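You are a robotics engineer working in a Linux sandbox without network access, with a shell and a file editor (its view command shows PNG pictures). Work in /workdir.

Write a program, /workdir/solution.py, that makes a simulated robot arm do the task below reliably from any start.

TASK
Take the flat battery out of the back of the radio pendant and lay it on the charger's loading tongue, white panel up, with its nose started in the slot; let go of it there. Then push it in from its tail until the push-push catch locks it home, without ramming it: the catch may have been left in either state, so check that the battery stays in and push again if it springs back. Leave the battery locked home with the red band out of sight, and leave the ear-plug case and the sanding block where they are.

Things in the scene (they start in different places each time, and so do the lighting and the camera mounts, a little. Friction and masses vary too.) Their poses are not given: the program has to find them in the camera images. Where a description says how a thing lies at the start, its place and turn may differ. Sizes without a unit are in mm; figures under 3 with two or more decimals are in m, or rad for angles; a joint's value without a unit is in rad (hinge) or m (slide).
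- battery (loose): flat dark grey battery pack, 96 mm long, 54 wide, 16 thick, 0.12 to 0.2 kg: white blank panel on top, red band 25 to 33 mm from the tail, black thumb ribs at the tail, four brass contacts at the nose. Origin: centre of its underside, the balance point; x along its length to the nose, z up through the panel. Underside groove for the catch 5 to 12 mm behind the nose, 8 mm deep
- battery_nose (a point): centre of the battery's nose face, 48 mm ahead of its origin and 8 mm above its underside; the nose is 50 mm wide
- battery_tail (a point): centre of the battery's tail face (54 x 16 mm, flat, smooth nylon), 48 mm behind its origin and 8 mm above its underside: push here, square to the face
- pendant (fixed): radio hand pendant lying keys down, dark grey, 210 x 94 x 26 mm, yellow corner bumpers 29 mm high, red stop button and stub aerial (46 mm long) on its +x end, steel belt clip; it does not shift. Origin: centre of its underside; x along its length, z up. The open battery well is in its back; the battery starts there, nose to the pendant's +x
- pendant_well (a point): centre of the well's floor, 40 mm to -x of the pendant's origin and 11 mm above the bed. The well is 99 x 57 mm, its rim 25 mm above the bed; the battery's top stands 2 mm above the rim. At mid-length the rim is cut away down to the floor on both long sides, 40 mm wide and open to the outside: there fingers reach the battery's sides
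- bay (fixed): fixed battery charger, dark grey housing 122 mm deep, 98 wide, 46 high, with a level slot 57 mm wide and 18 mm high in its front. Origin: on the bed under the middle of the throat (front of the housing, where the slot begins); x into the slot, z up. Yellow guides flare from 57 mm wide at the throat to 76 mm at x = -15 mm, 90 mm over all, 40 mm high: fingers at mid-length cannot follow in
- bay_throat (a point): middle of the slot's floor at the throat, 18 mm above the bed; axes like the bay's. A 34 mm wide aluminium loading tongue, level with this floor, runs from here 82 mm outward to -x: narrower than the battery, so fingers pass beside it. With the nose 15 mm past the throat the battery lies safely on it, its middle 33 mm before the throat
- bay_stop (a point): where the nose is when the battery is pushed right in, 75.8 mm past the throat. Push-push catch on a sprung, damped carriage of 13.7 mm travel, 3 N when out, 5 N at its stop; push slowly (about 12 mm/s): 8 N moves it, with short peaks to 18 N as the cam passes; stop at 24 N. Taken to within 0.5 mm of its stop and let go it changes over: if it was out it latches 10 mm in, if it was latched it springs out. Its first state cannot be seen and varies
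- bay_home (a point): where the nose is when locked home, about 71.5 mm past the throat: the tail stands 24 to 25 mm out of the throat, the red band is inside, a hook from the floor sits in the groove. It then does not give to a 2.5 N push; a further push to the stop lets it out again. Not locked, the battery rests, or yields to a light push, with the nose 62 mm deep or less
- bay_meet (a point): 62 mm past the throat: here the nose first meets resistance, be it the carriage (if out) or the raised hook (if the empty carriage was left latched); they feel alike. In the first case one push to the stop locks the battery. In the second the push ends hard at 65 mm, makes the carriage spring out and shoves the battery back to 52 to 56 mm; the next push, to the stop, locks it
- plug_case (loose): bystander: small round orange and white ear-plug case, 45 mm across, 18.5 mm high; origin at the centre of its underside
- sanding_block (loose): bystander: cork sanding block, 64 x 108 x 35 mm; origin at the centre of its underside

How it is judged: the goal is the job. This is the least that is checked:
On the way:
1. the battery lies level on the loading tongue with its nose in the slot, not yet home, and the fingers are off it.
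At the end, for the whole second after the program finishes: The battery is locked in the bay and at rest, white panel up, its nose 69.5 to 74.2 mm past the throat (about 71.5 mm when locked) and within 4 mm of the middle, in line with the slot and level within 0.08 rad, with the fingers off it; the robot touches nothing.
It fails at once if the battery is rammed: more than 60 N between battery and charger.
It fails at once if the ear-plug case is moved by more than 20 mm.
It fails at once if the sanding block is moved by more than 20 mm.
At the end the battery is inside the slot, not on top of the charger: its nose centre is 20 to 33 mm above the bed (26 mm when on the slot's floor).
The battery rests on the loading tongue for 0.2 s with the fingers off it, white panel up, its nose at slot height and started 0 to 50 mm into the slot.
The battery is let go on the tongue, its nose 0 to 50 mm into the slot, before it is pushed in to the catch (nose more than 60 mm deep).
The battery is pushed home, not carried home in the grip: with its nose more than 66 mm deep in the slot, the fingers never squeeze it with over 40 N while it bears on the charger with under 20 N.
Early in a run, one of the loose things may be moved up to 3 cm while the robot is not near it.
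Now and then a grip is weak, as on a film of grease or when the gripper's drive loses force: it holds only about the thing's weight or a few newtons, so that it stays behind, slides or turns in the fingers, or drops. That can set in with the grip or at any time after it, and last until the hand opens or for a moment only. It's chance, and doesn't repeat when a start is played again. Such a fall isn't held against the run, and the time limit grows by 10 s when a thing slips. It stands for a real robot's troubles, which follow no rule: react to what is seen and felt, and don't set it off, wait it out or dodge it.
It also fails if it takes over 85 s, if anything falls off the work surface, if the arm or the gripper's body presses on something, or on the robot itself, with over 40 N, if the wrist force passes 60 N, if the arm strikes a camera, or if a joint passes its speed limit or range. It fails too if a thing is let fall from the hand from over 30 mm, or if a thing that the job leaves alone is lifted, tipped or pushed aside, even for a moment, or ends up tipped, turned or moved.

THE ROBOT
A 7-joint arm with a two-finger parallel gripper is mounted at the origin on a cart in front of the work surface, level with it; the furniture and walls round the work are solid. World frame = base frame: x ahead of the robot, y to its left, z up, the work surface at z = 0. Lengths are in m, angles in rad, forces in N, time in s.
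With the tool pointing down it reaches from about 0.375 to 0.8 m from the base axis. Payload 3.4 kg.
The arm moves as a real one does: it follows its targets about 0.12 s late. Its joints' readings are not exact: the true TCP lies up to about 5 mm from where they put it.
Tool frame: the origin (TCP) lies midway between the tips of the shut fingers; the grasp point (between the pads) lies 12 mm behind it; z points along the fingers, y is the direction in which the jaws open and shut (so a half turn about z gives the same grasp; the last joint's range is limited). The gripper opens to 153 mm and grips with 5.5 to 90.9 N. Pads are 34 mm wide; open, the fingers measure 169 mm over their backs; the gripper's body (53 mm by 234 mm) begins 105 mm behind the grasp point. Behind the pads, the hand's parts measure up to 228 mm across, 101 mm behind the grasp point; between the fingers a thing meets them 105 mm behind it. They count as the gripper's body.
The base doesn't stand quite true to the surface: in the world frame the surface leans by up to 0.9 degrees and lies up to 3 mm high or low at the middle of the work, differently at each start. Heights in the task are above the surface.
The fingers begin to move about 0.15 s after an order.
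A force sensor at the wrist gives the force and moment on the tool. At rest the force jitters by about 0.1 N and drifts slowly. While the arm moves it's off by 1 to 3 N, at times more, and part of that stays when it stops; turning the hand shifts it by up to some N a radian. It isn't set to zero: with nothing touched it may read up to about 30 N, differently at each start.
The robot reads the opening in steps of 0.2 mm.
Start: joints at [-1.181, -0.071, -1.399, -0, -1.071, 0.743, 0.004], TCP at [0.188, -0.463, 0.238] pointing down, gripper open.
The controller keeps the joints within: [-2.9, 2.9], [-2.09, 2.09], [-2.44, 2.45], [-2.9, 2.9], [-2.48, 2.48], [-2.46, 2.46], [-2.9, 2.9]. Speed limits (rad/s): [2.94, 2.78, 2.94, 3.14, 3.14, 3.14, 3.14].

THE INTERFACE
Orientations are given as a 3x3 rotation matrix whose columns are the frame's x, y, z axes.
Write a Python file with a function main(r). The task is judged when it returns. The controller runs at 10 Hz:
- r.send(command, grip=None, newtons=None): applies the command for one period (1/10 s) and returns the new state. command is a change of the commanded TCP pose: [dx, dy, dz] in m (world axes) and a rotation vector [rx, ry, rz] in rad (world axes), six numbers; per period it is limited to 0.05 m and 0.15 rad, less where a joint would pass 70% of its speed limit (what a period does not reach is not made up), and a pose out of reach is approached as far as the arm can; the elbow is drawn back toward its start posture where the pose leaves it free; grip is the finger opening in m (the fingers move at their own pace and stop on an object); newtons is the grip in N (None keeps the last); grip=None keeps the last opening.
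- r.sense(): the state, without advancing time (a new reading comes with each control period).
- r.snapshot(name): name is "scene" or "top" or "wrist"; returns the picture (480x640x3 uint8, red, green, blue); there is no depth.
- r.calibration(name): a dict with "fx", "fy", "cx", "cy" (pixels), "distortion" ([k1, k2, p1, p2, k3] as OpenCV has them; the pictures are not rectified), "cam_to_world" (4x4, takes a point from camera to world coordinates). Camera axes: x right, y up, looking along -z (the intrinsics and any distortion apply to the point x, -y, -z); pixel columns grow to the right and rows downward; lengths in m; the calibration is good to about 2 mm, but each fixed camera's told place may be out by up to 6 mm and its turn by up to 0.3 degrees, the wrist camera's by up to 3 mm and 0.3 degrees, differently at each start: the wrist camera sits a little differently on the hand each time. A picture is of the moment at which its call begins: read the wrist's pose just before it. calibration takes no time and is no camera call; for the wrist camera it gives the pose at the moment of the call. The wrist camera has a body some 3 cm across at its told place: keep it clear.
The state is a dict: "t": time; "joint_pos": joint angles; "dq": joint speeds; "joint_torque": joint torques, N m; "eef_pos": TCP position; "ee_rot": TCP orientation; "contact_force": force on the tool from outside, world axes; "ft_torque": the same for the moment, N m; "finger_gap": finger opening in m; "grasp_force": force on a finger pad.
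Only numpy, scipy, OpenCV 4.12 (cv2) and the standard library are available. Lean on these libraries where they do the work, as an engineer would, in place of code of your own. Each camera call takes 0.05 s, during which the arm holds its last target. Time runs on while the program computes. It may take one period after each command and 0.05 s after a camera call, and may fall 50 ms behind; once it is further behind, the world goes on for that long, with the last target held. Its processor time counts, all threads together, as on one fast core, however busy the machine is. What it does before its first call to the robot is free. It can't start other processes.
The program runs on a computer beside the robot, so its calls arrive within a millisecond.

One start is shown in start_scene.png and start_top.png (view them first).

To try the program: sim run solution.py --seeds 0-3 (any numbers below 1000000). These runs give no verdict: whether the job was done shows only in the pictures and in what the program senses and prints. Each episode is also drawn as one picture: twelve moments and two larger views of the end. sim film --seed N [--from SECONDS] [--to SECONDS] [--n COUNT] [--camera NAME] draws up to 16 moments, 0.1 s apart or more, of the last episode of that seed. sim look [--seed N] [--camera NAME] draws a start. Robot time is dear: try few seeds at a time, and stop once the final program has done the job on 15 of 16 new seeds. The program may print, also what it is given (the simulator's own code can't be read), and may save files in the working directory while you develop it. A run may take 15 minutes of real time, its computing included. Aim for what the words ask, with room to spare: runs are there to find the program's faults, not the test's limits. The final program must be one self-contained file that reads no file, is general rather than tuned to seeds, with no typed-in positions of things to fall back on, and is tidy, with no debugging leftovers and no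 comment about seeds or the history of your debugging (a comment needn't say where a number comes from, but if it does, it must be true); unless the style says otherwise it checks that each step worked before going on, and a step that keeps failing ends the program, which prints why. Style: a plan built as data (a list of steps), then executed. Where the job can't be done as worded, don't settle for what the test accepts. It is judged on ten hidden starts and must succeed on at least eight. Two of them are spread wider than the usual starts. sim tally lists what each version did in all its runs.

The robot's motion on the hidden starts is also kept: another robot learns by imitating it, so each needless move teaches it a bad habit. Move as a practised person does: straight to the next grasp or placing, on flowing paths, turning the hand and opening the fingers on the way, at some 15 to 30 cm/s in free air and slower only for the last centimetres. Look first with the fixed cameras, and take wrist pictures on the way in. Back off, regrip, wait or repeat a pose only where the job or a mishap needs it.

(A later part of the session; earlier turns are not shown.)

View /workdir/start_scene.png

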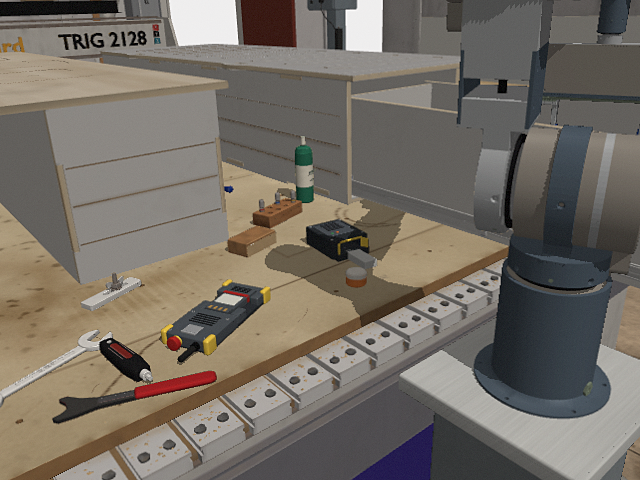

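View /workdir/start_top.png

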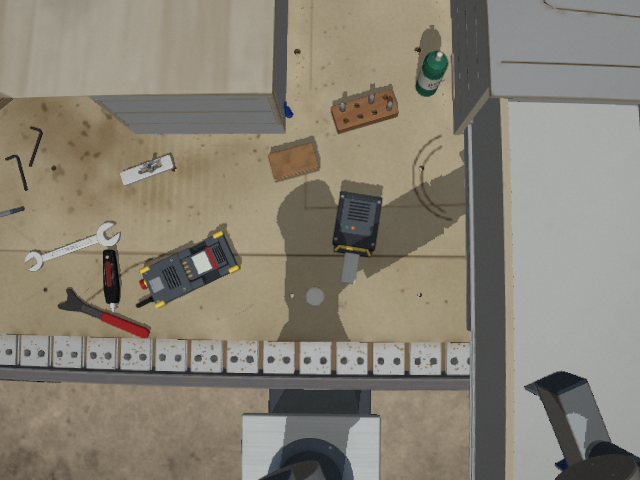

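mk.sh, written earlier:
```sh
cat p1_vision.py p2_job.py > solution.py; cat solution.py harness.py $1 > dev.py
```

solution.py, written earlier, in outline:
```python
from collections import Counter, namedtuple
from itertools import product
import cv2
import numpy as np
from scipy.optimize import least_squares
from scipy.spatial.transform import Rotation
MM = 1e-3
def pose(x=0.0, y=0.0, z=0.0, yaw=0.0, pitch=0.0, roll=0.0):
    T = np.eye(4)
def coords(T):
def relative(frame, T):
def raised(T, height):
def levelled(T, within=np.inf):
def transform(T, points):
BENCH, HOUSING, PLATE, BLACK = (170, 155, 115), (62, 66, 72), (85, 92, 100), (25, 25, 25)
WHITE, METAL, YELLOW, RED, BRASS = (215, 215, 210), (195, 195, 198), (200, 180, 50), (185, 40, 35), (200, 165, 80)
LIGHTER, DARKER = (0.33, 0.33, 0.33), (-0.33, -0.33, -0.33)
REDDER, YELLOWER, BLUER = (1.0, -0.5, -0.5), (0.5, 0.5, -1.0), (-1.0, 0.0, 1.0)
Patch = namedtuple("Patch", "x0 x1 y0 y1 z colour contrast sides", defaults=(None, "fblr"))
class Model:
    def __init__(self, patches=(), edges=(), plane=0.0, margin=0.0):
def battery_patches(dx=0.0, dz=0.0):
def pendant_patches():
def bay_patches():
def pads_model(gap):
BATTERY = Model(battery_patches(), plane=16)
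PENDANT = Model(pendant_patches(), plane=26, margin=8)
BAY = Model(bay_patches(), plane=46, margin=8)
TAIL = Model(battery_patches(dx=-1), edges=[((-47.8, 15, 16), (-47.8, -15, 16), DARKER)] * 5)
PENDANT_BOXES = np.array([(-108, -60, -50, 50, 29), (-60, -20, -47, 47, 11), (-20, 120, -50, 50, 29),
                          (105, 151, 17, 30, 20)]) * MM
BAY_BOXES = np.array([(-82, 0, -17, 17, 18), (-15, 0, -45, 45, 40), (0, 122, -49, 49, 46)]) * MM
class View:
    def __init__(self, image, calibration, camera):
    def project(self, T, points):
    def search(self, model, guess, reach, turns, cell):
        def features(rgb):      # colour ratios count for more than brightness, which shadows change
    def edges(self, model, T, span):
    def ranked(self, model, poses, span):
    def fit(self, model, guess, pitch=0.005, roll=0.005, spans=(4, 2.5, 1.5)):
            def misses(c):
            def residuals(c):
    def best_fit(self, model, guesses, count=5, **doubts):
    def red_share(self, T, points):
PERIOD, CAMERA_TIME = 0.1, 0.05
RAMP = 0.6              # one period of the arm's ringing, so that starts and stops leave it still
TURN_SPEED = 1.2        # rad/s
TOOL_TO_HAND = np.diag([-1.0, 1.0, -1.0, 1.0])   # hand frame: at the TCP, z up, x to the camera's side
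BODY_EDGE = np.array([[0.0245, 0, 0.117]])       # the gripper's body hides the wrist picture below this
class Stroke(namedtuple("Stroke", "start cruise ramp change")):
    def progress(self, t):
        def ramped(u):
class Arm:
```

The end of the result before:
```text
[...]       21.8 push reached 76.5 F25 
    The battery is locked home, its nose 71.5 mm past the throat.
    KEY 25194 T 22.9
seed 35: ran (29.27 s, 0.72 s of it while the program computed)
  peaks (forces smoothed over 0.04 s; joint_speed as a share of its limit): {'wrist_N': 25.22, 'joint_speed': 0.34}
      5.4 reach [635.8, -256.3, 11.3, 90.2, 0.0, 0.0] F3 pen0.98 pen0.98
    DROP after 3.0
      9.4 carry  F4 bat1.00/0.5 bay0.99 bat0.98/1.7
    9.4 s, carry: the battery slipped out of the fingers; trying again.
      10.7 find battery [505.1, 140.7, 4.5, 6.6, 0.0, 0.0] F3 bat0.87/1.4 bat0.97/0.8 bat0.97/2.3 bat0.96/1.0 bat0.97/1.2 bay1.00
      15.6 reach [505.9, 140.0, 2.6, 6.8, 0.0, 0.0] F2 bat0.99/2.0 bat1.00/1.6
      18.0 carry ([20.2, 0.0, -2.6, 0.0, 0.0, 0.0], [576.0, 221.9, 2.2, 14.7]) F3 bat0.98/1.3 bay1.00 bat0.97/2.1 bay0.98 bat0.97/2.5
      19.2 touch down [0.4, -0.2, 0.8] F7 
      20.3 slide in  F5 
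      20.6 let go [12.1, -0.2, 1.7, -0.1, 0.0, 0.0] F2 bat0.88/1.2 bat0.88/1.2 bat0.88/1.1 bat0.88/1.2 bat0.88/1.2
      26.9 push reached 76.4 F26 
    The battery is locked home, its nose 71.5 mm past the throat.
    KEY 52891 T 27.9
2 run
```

```bash
cd /workdir; sh mk.sh; python3 -c "import solution" && grep -n -i -E "seed|debug|open\(|pickle" solution.py; wc -l solution.py; md5sum solution.py; sim run solution.py --seeds 1000-1007 | grep -v -e drawn -e printed
```

```text
820 solution.py
45d884f811a0e481f1ed5b548044fca0  solution.py
seed 1000: ran (24.32 s, 0.62 s of it while the program computed)
  peaks (forces smoothed over 0.04 s; joint_speed as a share of its limit): {'wrist_N': 25.54, 'joint_speed': 0.35}
    18.1 s, check locked: pushed to 66 mm, the battery sprang back to 54 mm; trying again.
    The battery is locked home, its nose 71.5 mm past the throat.
seed 1001: ran (23.9 s, 0.5 s of it while the program computed)
  peaks (forces smoothed over 0.04 s; joint_speed as a share of its limit): {'wrist_N': 25.71, 'joint_speed': 0.19}
    17.7 s, check locked: pushed to 66 mm, the battery sprang back to 54 mm; trying again.
    The battery is locked home, its nose 71.5 mm past the throat.
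seed 1002: ran (23.71 s, 0.61 s of it while the program computed)
  peaks (forces smoothed over 0.04 s; joint_speed as a share of its limit): {'wrist_N': 26.98, 'joint_speed': 0.38}
    17.4 s, check locked: pushed to 66 mm, the battery sprang back to 53 mm; trying again.
    The battery is locked home, its nose 71.5 mm past the throat.
seed 1003: ran (21.63 s, 0.68 s of it while the program computed)
  peaks (forces smoothed over 0.04 s; joint_speed as a share of its limit): {'wrist_N': 24.9, 'joint_speed': 0.35}
    The battery is locked home, its nose 71.5 mm past the throat.
seed 1004: ran (24.84 s, 0.44 s of it while the program computed)
  peaks (forces smoothed over 0.04 s; joint_speed as a share of its limit): {'wrist_N': 25.37, 'joint_speed': 0.26}
    18.5 s, check locked: pushed to 66 mm, the battery sprang back to 55 mm; trying again.
    The battery is locked home, its nose 71.5 mm past the throat.
seed 1005: ran (20.95 s, 0.4 s of it while the program computed)
  peaks (forces smoothed over 0.04 s; joint_speed as a share of its limit): {'wrist_N': 25.54, 'joint_speed': 0.19}
    The battery is locked home, its nose 71.5 mm past the throat.
seed 1006: ran (29.22 s, 0.87 s of it while the program computed)
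  peaks (forces smoothed over 0.04 s; joint_speed as a share of its limit): {'wrist_N': 24.85, 'joint_speed': 0.38}
    6.5 s, carry: the battery slipped out of the fingers; trying again.
    23.0 s, check locked: pushed to 66 mm, the battery sprang back to 54 mm; trying again.
    The battery is locked home, its nose 71.5 mm past the throat.
seed 1007: ran (20.36 s, 0.51 s of it while the program computed)
  peaks (forces smoothed over 0.04 s; joint_speed as a share of its limit): {'wrist_N': 25.62, 'joint_speed': 0.52}
    The battery is locked home, its nose 72.0 mm past the throat.
8 run
```

```bash
cd /workdir; sim run solution.py --seeds 1008-1015 | grep -v -e drawn -e printed; sim tally | tail -4; python3 - <<'E'
import cv2,glob,numpy as np,os
t=[]
for s in range(1000,1016):
    im=cv2.imread(max(glob.glob('pics/film_*_%d.png'%s),key=os.path.getmtime));a=cv2.resize(im[675:1025,75:525],None,fx=1,fy=1);cv2.putText(a,str(s),(5,25),0,.8,(255,0,255),2);t.append(a)
cv2.imwrite('m.png',np.vstack([np.hstack(t[i:i+4]) for i in range(0,16,4)]))
E
```

View /workdir/m.png

```text
seed 1008: ran (24.01 s, 0.51 s of it while the program computed)
  peaks (forces smoothed over 0.04 s; joint_speed as a share of its limit): {'wrist_N': 25.15, 'joint_speed': 0.22}
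    17.7 s, check locked: pushed to 66 mm, the battery sprang back to 54 mm; trying again.
    The battery is locked home, its nose 71.5 mm past the throat.
seed 1009: ran (24.19 s, 0.49 s of it while the program computed)
  peaks (forces smoothed over 0.04 s; joint_speed as a share of its limit): {'wrist_N': 25.86, 'joint_speed': 0.3}
    17.9 s, check locked: pushed to 66 mm, the battery sprang back to 54 mm; trying again.
    The battery is locked home, its nose 71.5 mm past the throat.
seed 1010: ran (23.51 s, 0.51 s of it while the program computed)
  peaks (forces smoothed over 0.04 s; joint_speed as a share of its limit): {'wrist_N': 25.33, 'joint_speed': 0.42}
    17.2 s, check locked: pushed to 66 mm, the battery sprang back to 54 mm; trying again.
    The battery is locked home, its nose 71.5 mm past the throat.
seed 1011: ran (23.91 s, 0.51 s of it while the program computed)
  peaks (forces smoothed over 0.04 s; joint_speed as a share of its limit): {'wrist_N': 24.41, 'joint_speed': 0.4}
    17.8 s, check locked: pushed to 66 mm, the battery sprang back to 54 mm; trying again.
    The battery is locked home, its nose 71.5 mm past the throat.
seed 1012: ran (23.82 s, 0.72 s of it while the program computed)
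  peaks (forces smoothed over 0.04 s; joint_speed as a share of its limit): {'wrist_N': 24.76, 'joint_speed': 0.24}
    17.6 s, check locked: pushed to 66 mm, the battery sprang back to 54 mm; trying again.
    The battery is locked home, its nose 71.5 mm past the throat.
seed 1013: ran (21.22 s, 0.47 s of it while the program computed)
  peaks (forces smoothed over 0.04 s; joint_speed as a share of its limit): {'wrist_N': 23.68, 'joint_speed': 0.2}
    The battery is locked home, its nose 71.5 mm past the throat.
seed 1014: ran (24.91 s, 0.51 s of it while the program computed)
  peaks (forces smoothed over 0.04 s; joint_speed as a share of its limit): {'wrist_N': 25.91, 'joint_speed': 0.36}
    18.6 s, check locked: pushed to 66 mm, the battery sprang back to 54 mm; trying again.
    The battery is locked home, its nose 71.5 mm past the throat.
seed 1015: ran (23.75 s, 0.65 s of it while the program computed)
  peaks (forces smoothed over 0.04 s; joint_speed as a share of its limit): {'wrist_N': 25.44, 'joint_speed': 0.38}
    17.6 s, check locked: pushed to 66 mm, the battery sprang back to 54 mm; trying again.
    The battery is locked home, its nose 71.5 mm past the throat.
8 run
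version 14, dev.py: 3 runs, on seeds 42,53-54; peak wrist force 24 N, highest fall 0 mm, largest shift of a thing to be left alone 10 mm
version 15, dev.py: 2 runs, on seeds 34-35; peak wrist force 24 N, highest fall 24 mm, largest shift of a thing to be left alone 2 mm
version 16, dev.py: 2 runs, on seeds 34-35; peak wrist force 25 N, highest fall 31 mm, largest shift of a thing to be left alone 10 mm
version 17, solution.py as it stands: 16 runs, on seeds 1000-1015; peak wrist force 27 N, highest fall 3 mm, largest shift of a thing to be left alone 10 mm
```

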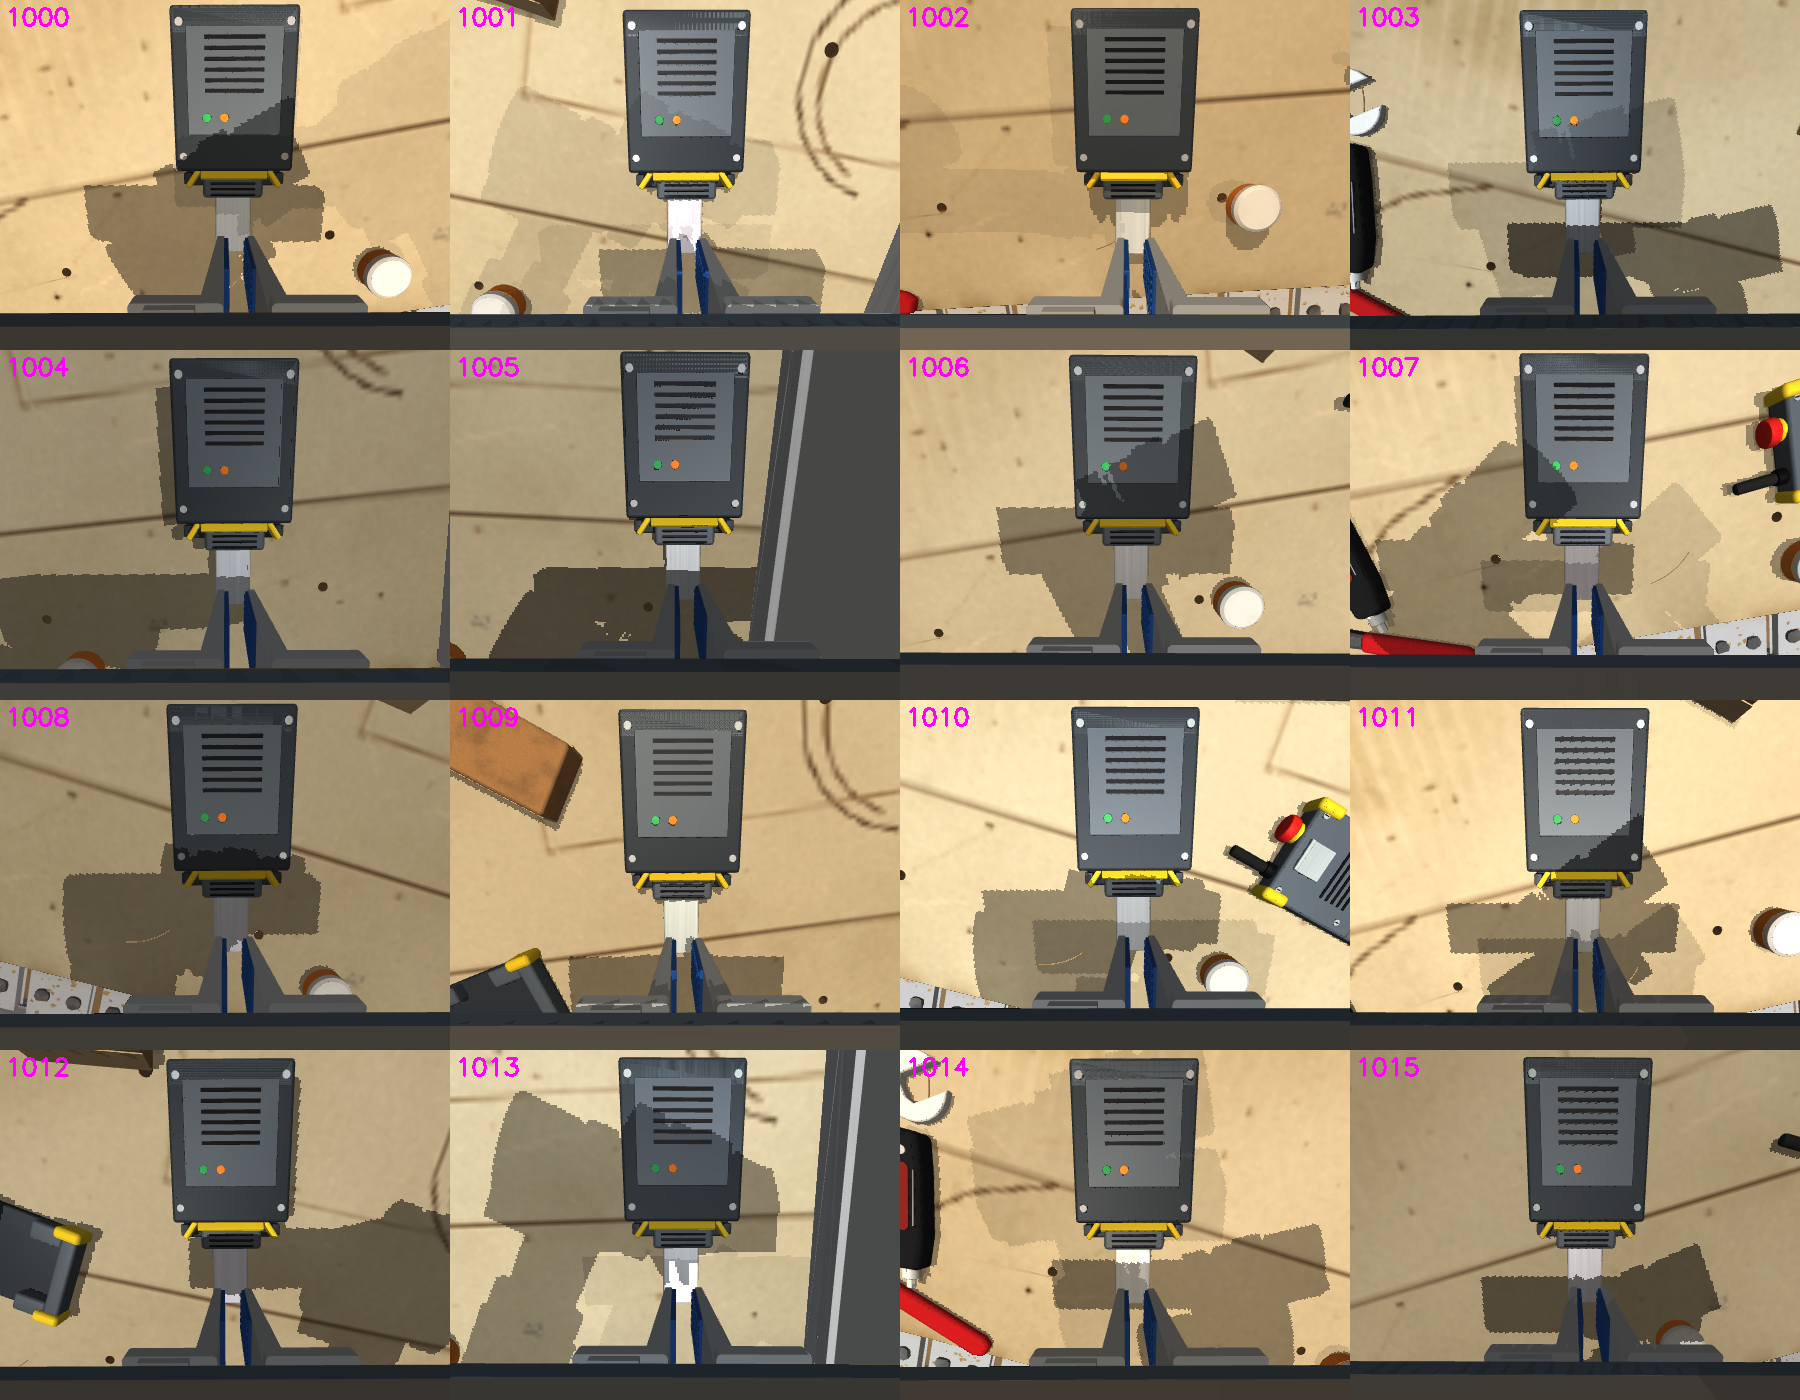

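```bash
cd /workdir; sim tally; python3 - <<'E'
import cv2,glob,numpy as np,os,subprocess
t=[]
for s in range(1000,1016):
    end=cv2.imread(max(glob.glob('pics/film_*_%d.png'%s),key=os.path.getmtime))[675:1125,600:1200]
    f=subprocess.run(['sim','look','--seed',str(s),'--camera','top'],capture_output=True,text=True).stdout.split()[-1]
    st=cv2.resize(cv2.imread(f),(600,450),interpolation=cv2.INTER_AREA)
    a=np.dstack([st[...,0],st[...,0],end[...,0]])[110:330,150:450]
    a=cv2.resize(np.clip(a*1.4,0,255).astype('u1'),None,fx=1.6,fy=1.6,interpolation=cv2.INTER_CUBIC);cv2.putText(a,str(s),(5,25),0,.8,(255,0,255),2);t.append(a)
cv2.imwrite('m.png',np.vstack([np.hstack(t[i:i+4]) for i in range(0,16,4)]))
E
```

View /workdir/m.png

```text
versions 1-5: 11 runs
version 6, dev.py: 1 runs, on seeds 19; peak wrist force 26 N, highest fall 0 mm, largest shift of a thing to be left alone 2 mm
version 7, dev.py: 5 runs, on seeds 20-24; peak wrist force 63 N, highest fall 46 mm, largest shift of a thing to be left alone 10 mm
version 8, dev.py: 1 runs, on seeds 24; peak wrist force 24 N, highest fall 30 mm, largest shift of a thing to be left alone 10 mm
version 9, dev.py: 5 runs, on seeds 25-29; peak wrist force 25 N, highest fall 23 mm, largest shift of a thing to be left alone 10 mm
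version 10, dev.py: 3 runs, on seeds 27-29; peak wrist force 25 N, highest fall 24 mm, largest shift of a thing to be left alone 10 mm
version 11, dev.py: 2 runs, on seeds 30-31; peak wrist force 2 N, highest fall 659 mm, largest shift of a thing to be left alone 0 mm
version 12, dev.py: 10 runs, on seeds 32-41; peak wrist force 26 N, highest fall 0 mm, largest shift of a thing to be left alone 10 mm
version 13, dev.py: 1 runs, on seeds 60; peak wrist force 24 N, highest fall 0 mm, largest shift of a thing to be left alone 10 mm
version 14, dev.py: 3 runs, on seeds 42,53-54; peak wrist force 24 N, highest fall 0 mm, largest shift of a thing to be left alone 10 mm
version 15, dev.py: 2 runs, on seeds 34-35; peak wrist force 24 N, highest fall 24 mm, largest shift of a thing to be left alone 2 mm
version 16, dev.py: 2 runs, on seeds 34-35; peak wrist force 25 N, highest fall 31 mm, largest shift of a thing to be left alone 10 mm
version 17, solution.py as it stands: 16 runs, on seeds 1000-1015; peak wrist force 27 N, highest fall 3 mm, largest shift of a thing to be left alone 10 mm
```

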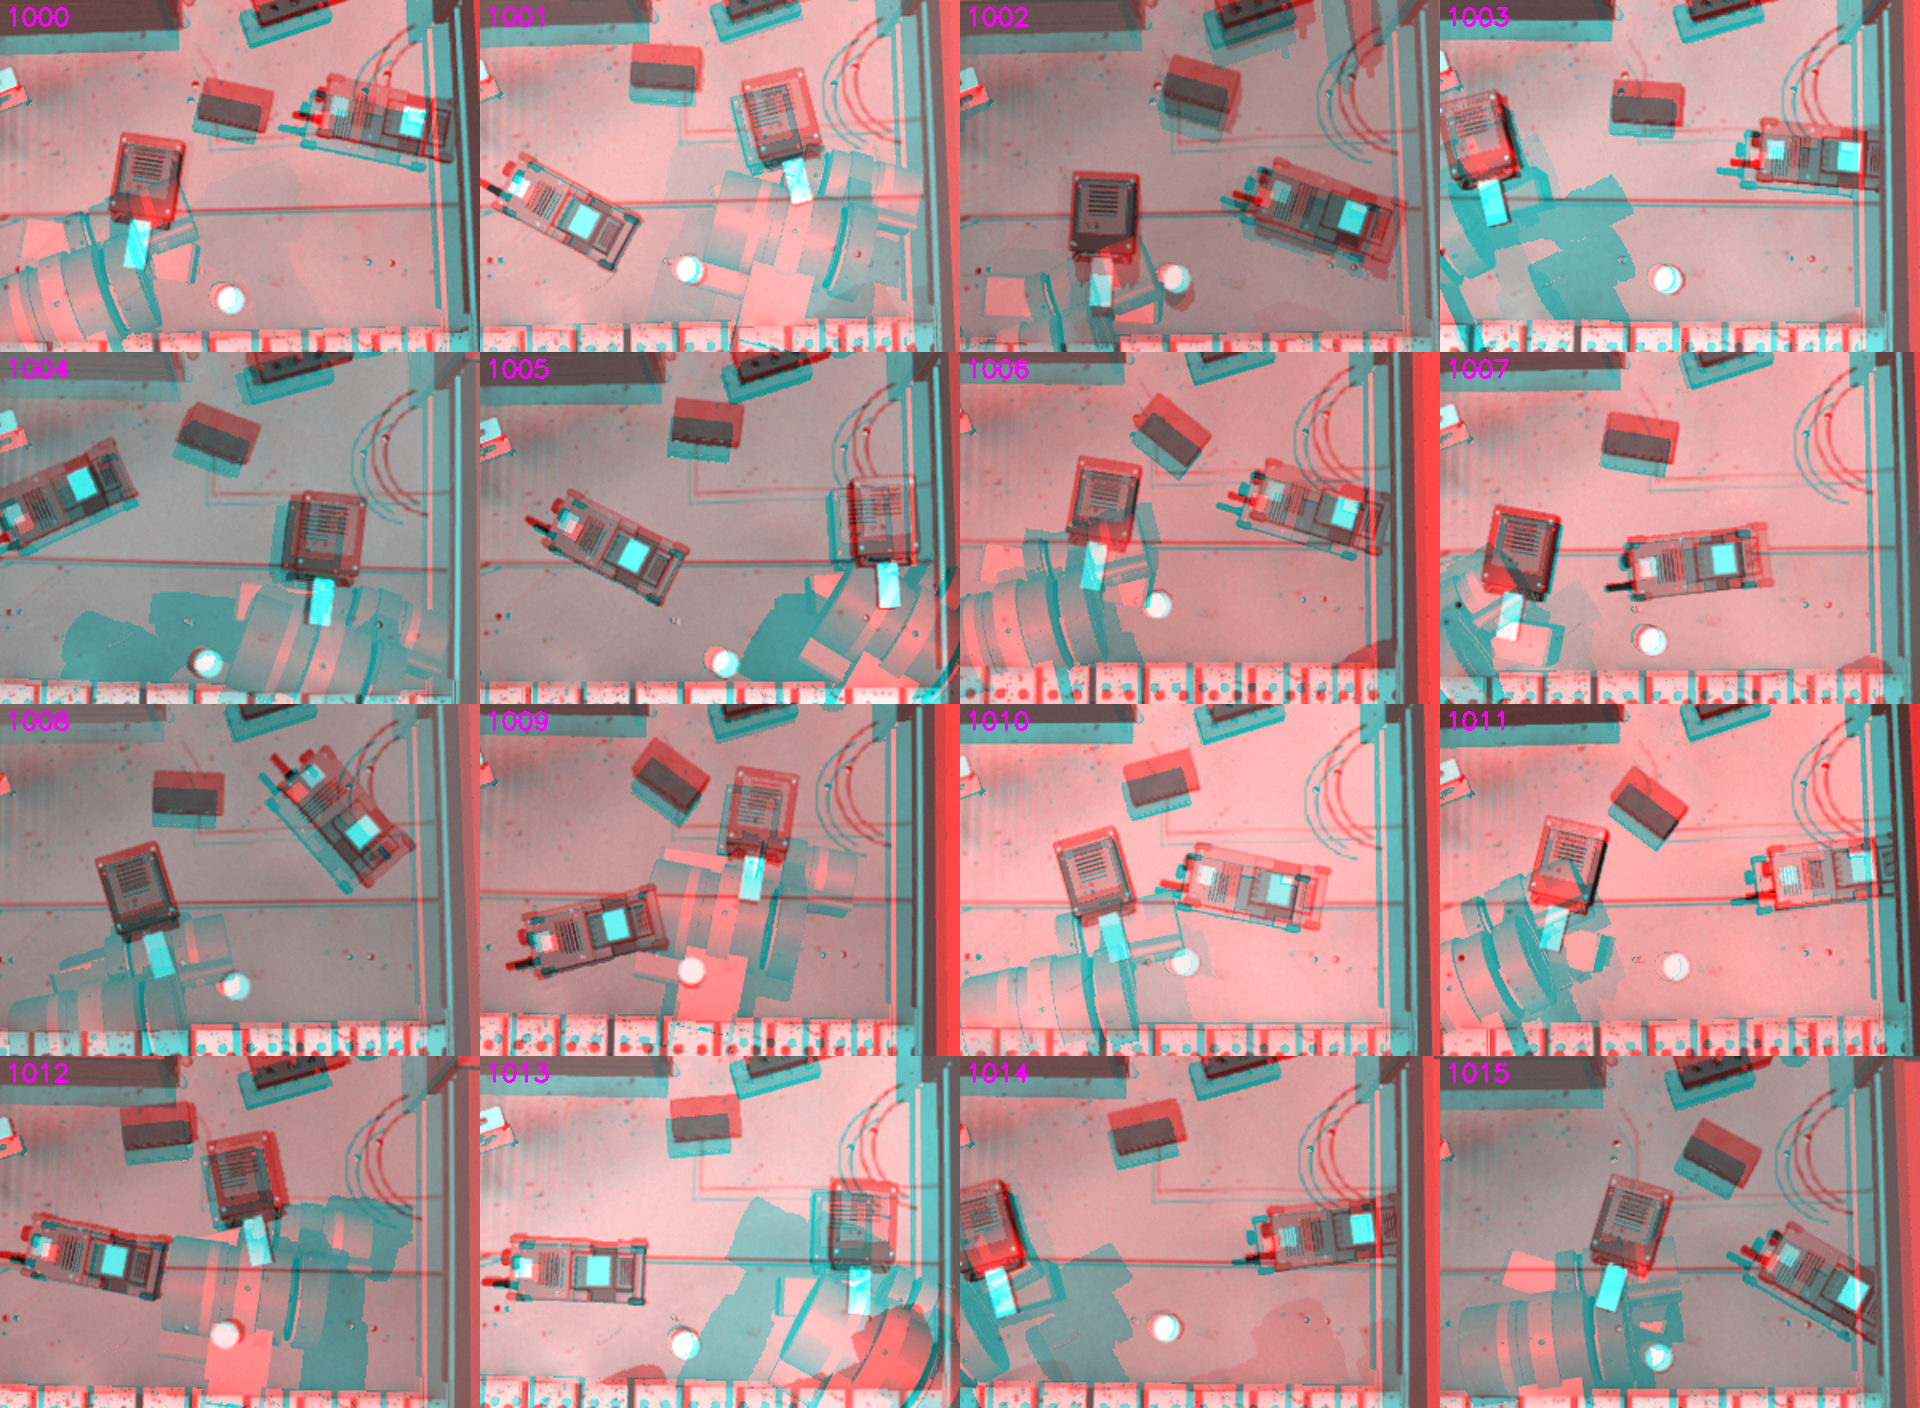

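```bash
cd /workdir; python3 - <<'E'
import cv2,numpy as np,subprocess
t=[]
for s in range(1000,1016):
    f=subprocess.run(['sim','film','--seed',str(s),'--from','0','--to','40','--n','2','--camera','top'],capture_output=True,text=True).stdout.split()[-1]
    im=cv2.imread(f)
    if s==1000: print(im.shape); cv2.imwrite('m2.png',im)
    h=im.shape[0]; w=h*4//3
    a,b=im[:,:w,0],im[:,w:2*w,0]
    o=np.dstack([a,a,b])[int(.22*h):int(.75*h),int(.25*w):int(.75*w)]
    o=cv2.resize(np.clip(o*1.4,0,255).astype('u1'),(480,380),interpolation=cv2.INTER_CUBIC);cv2.putText(o,str(s),(5,25),0,.8,(255,0,255),2);t.append(o)
cv2.imwrite('m.png',np.vstack([np.hstack(t[i:i+4]) for i in range(0,16,4)]))
E
md5sum solution.py
```

View /workdir/m.png

```text
(450, 1200, 3)
45d884f811a0e481f1ed5b548044fca0  solution.py
```

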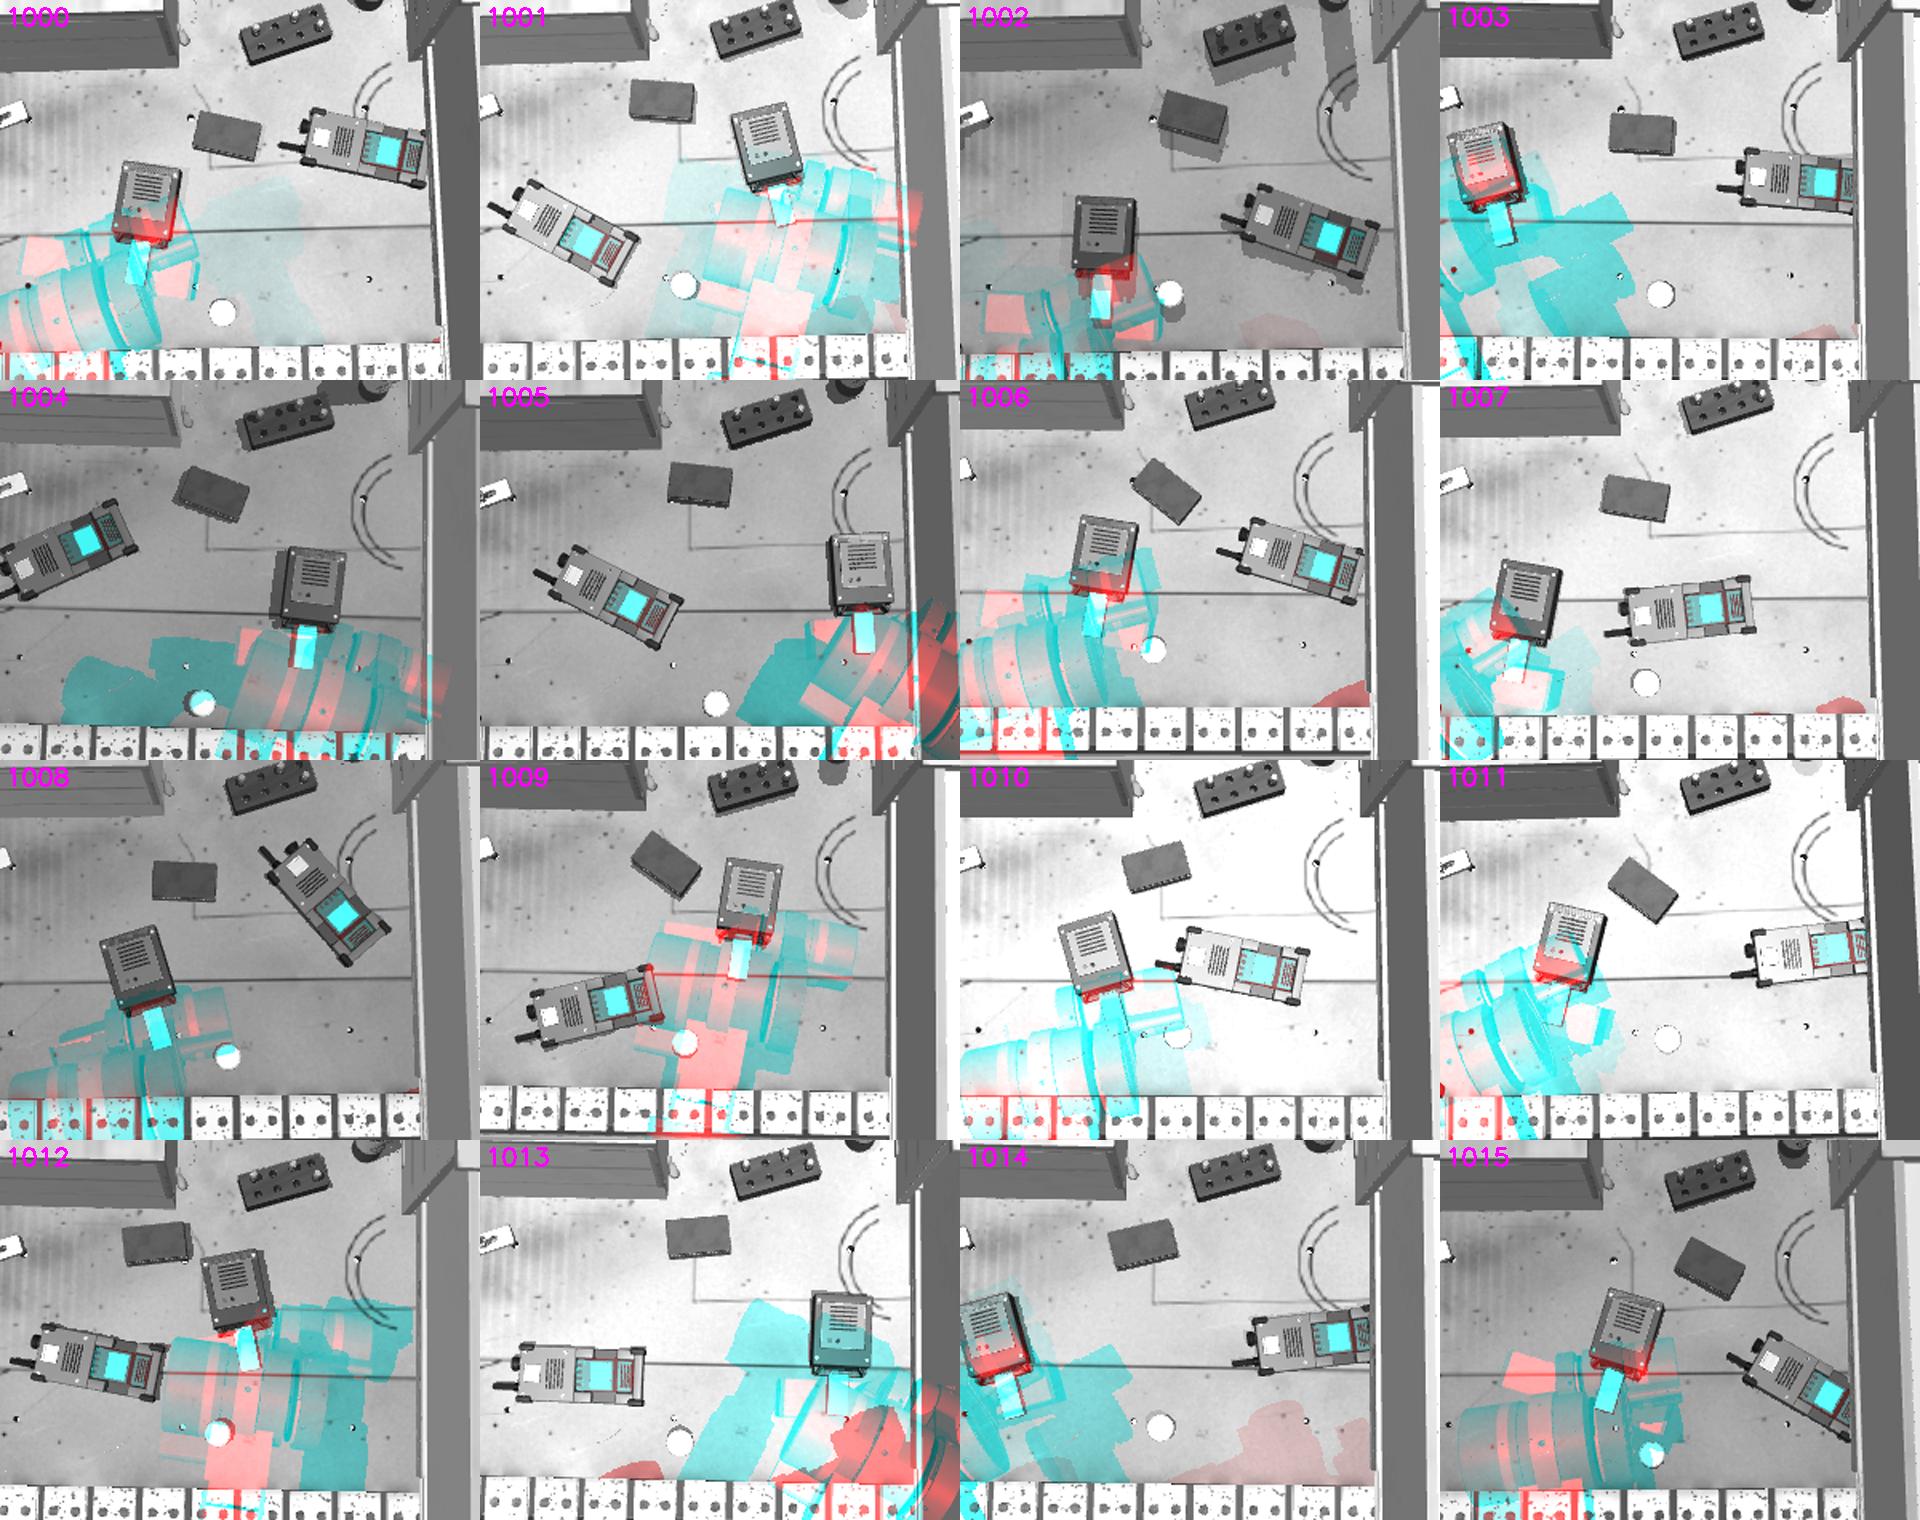

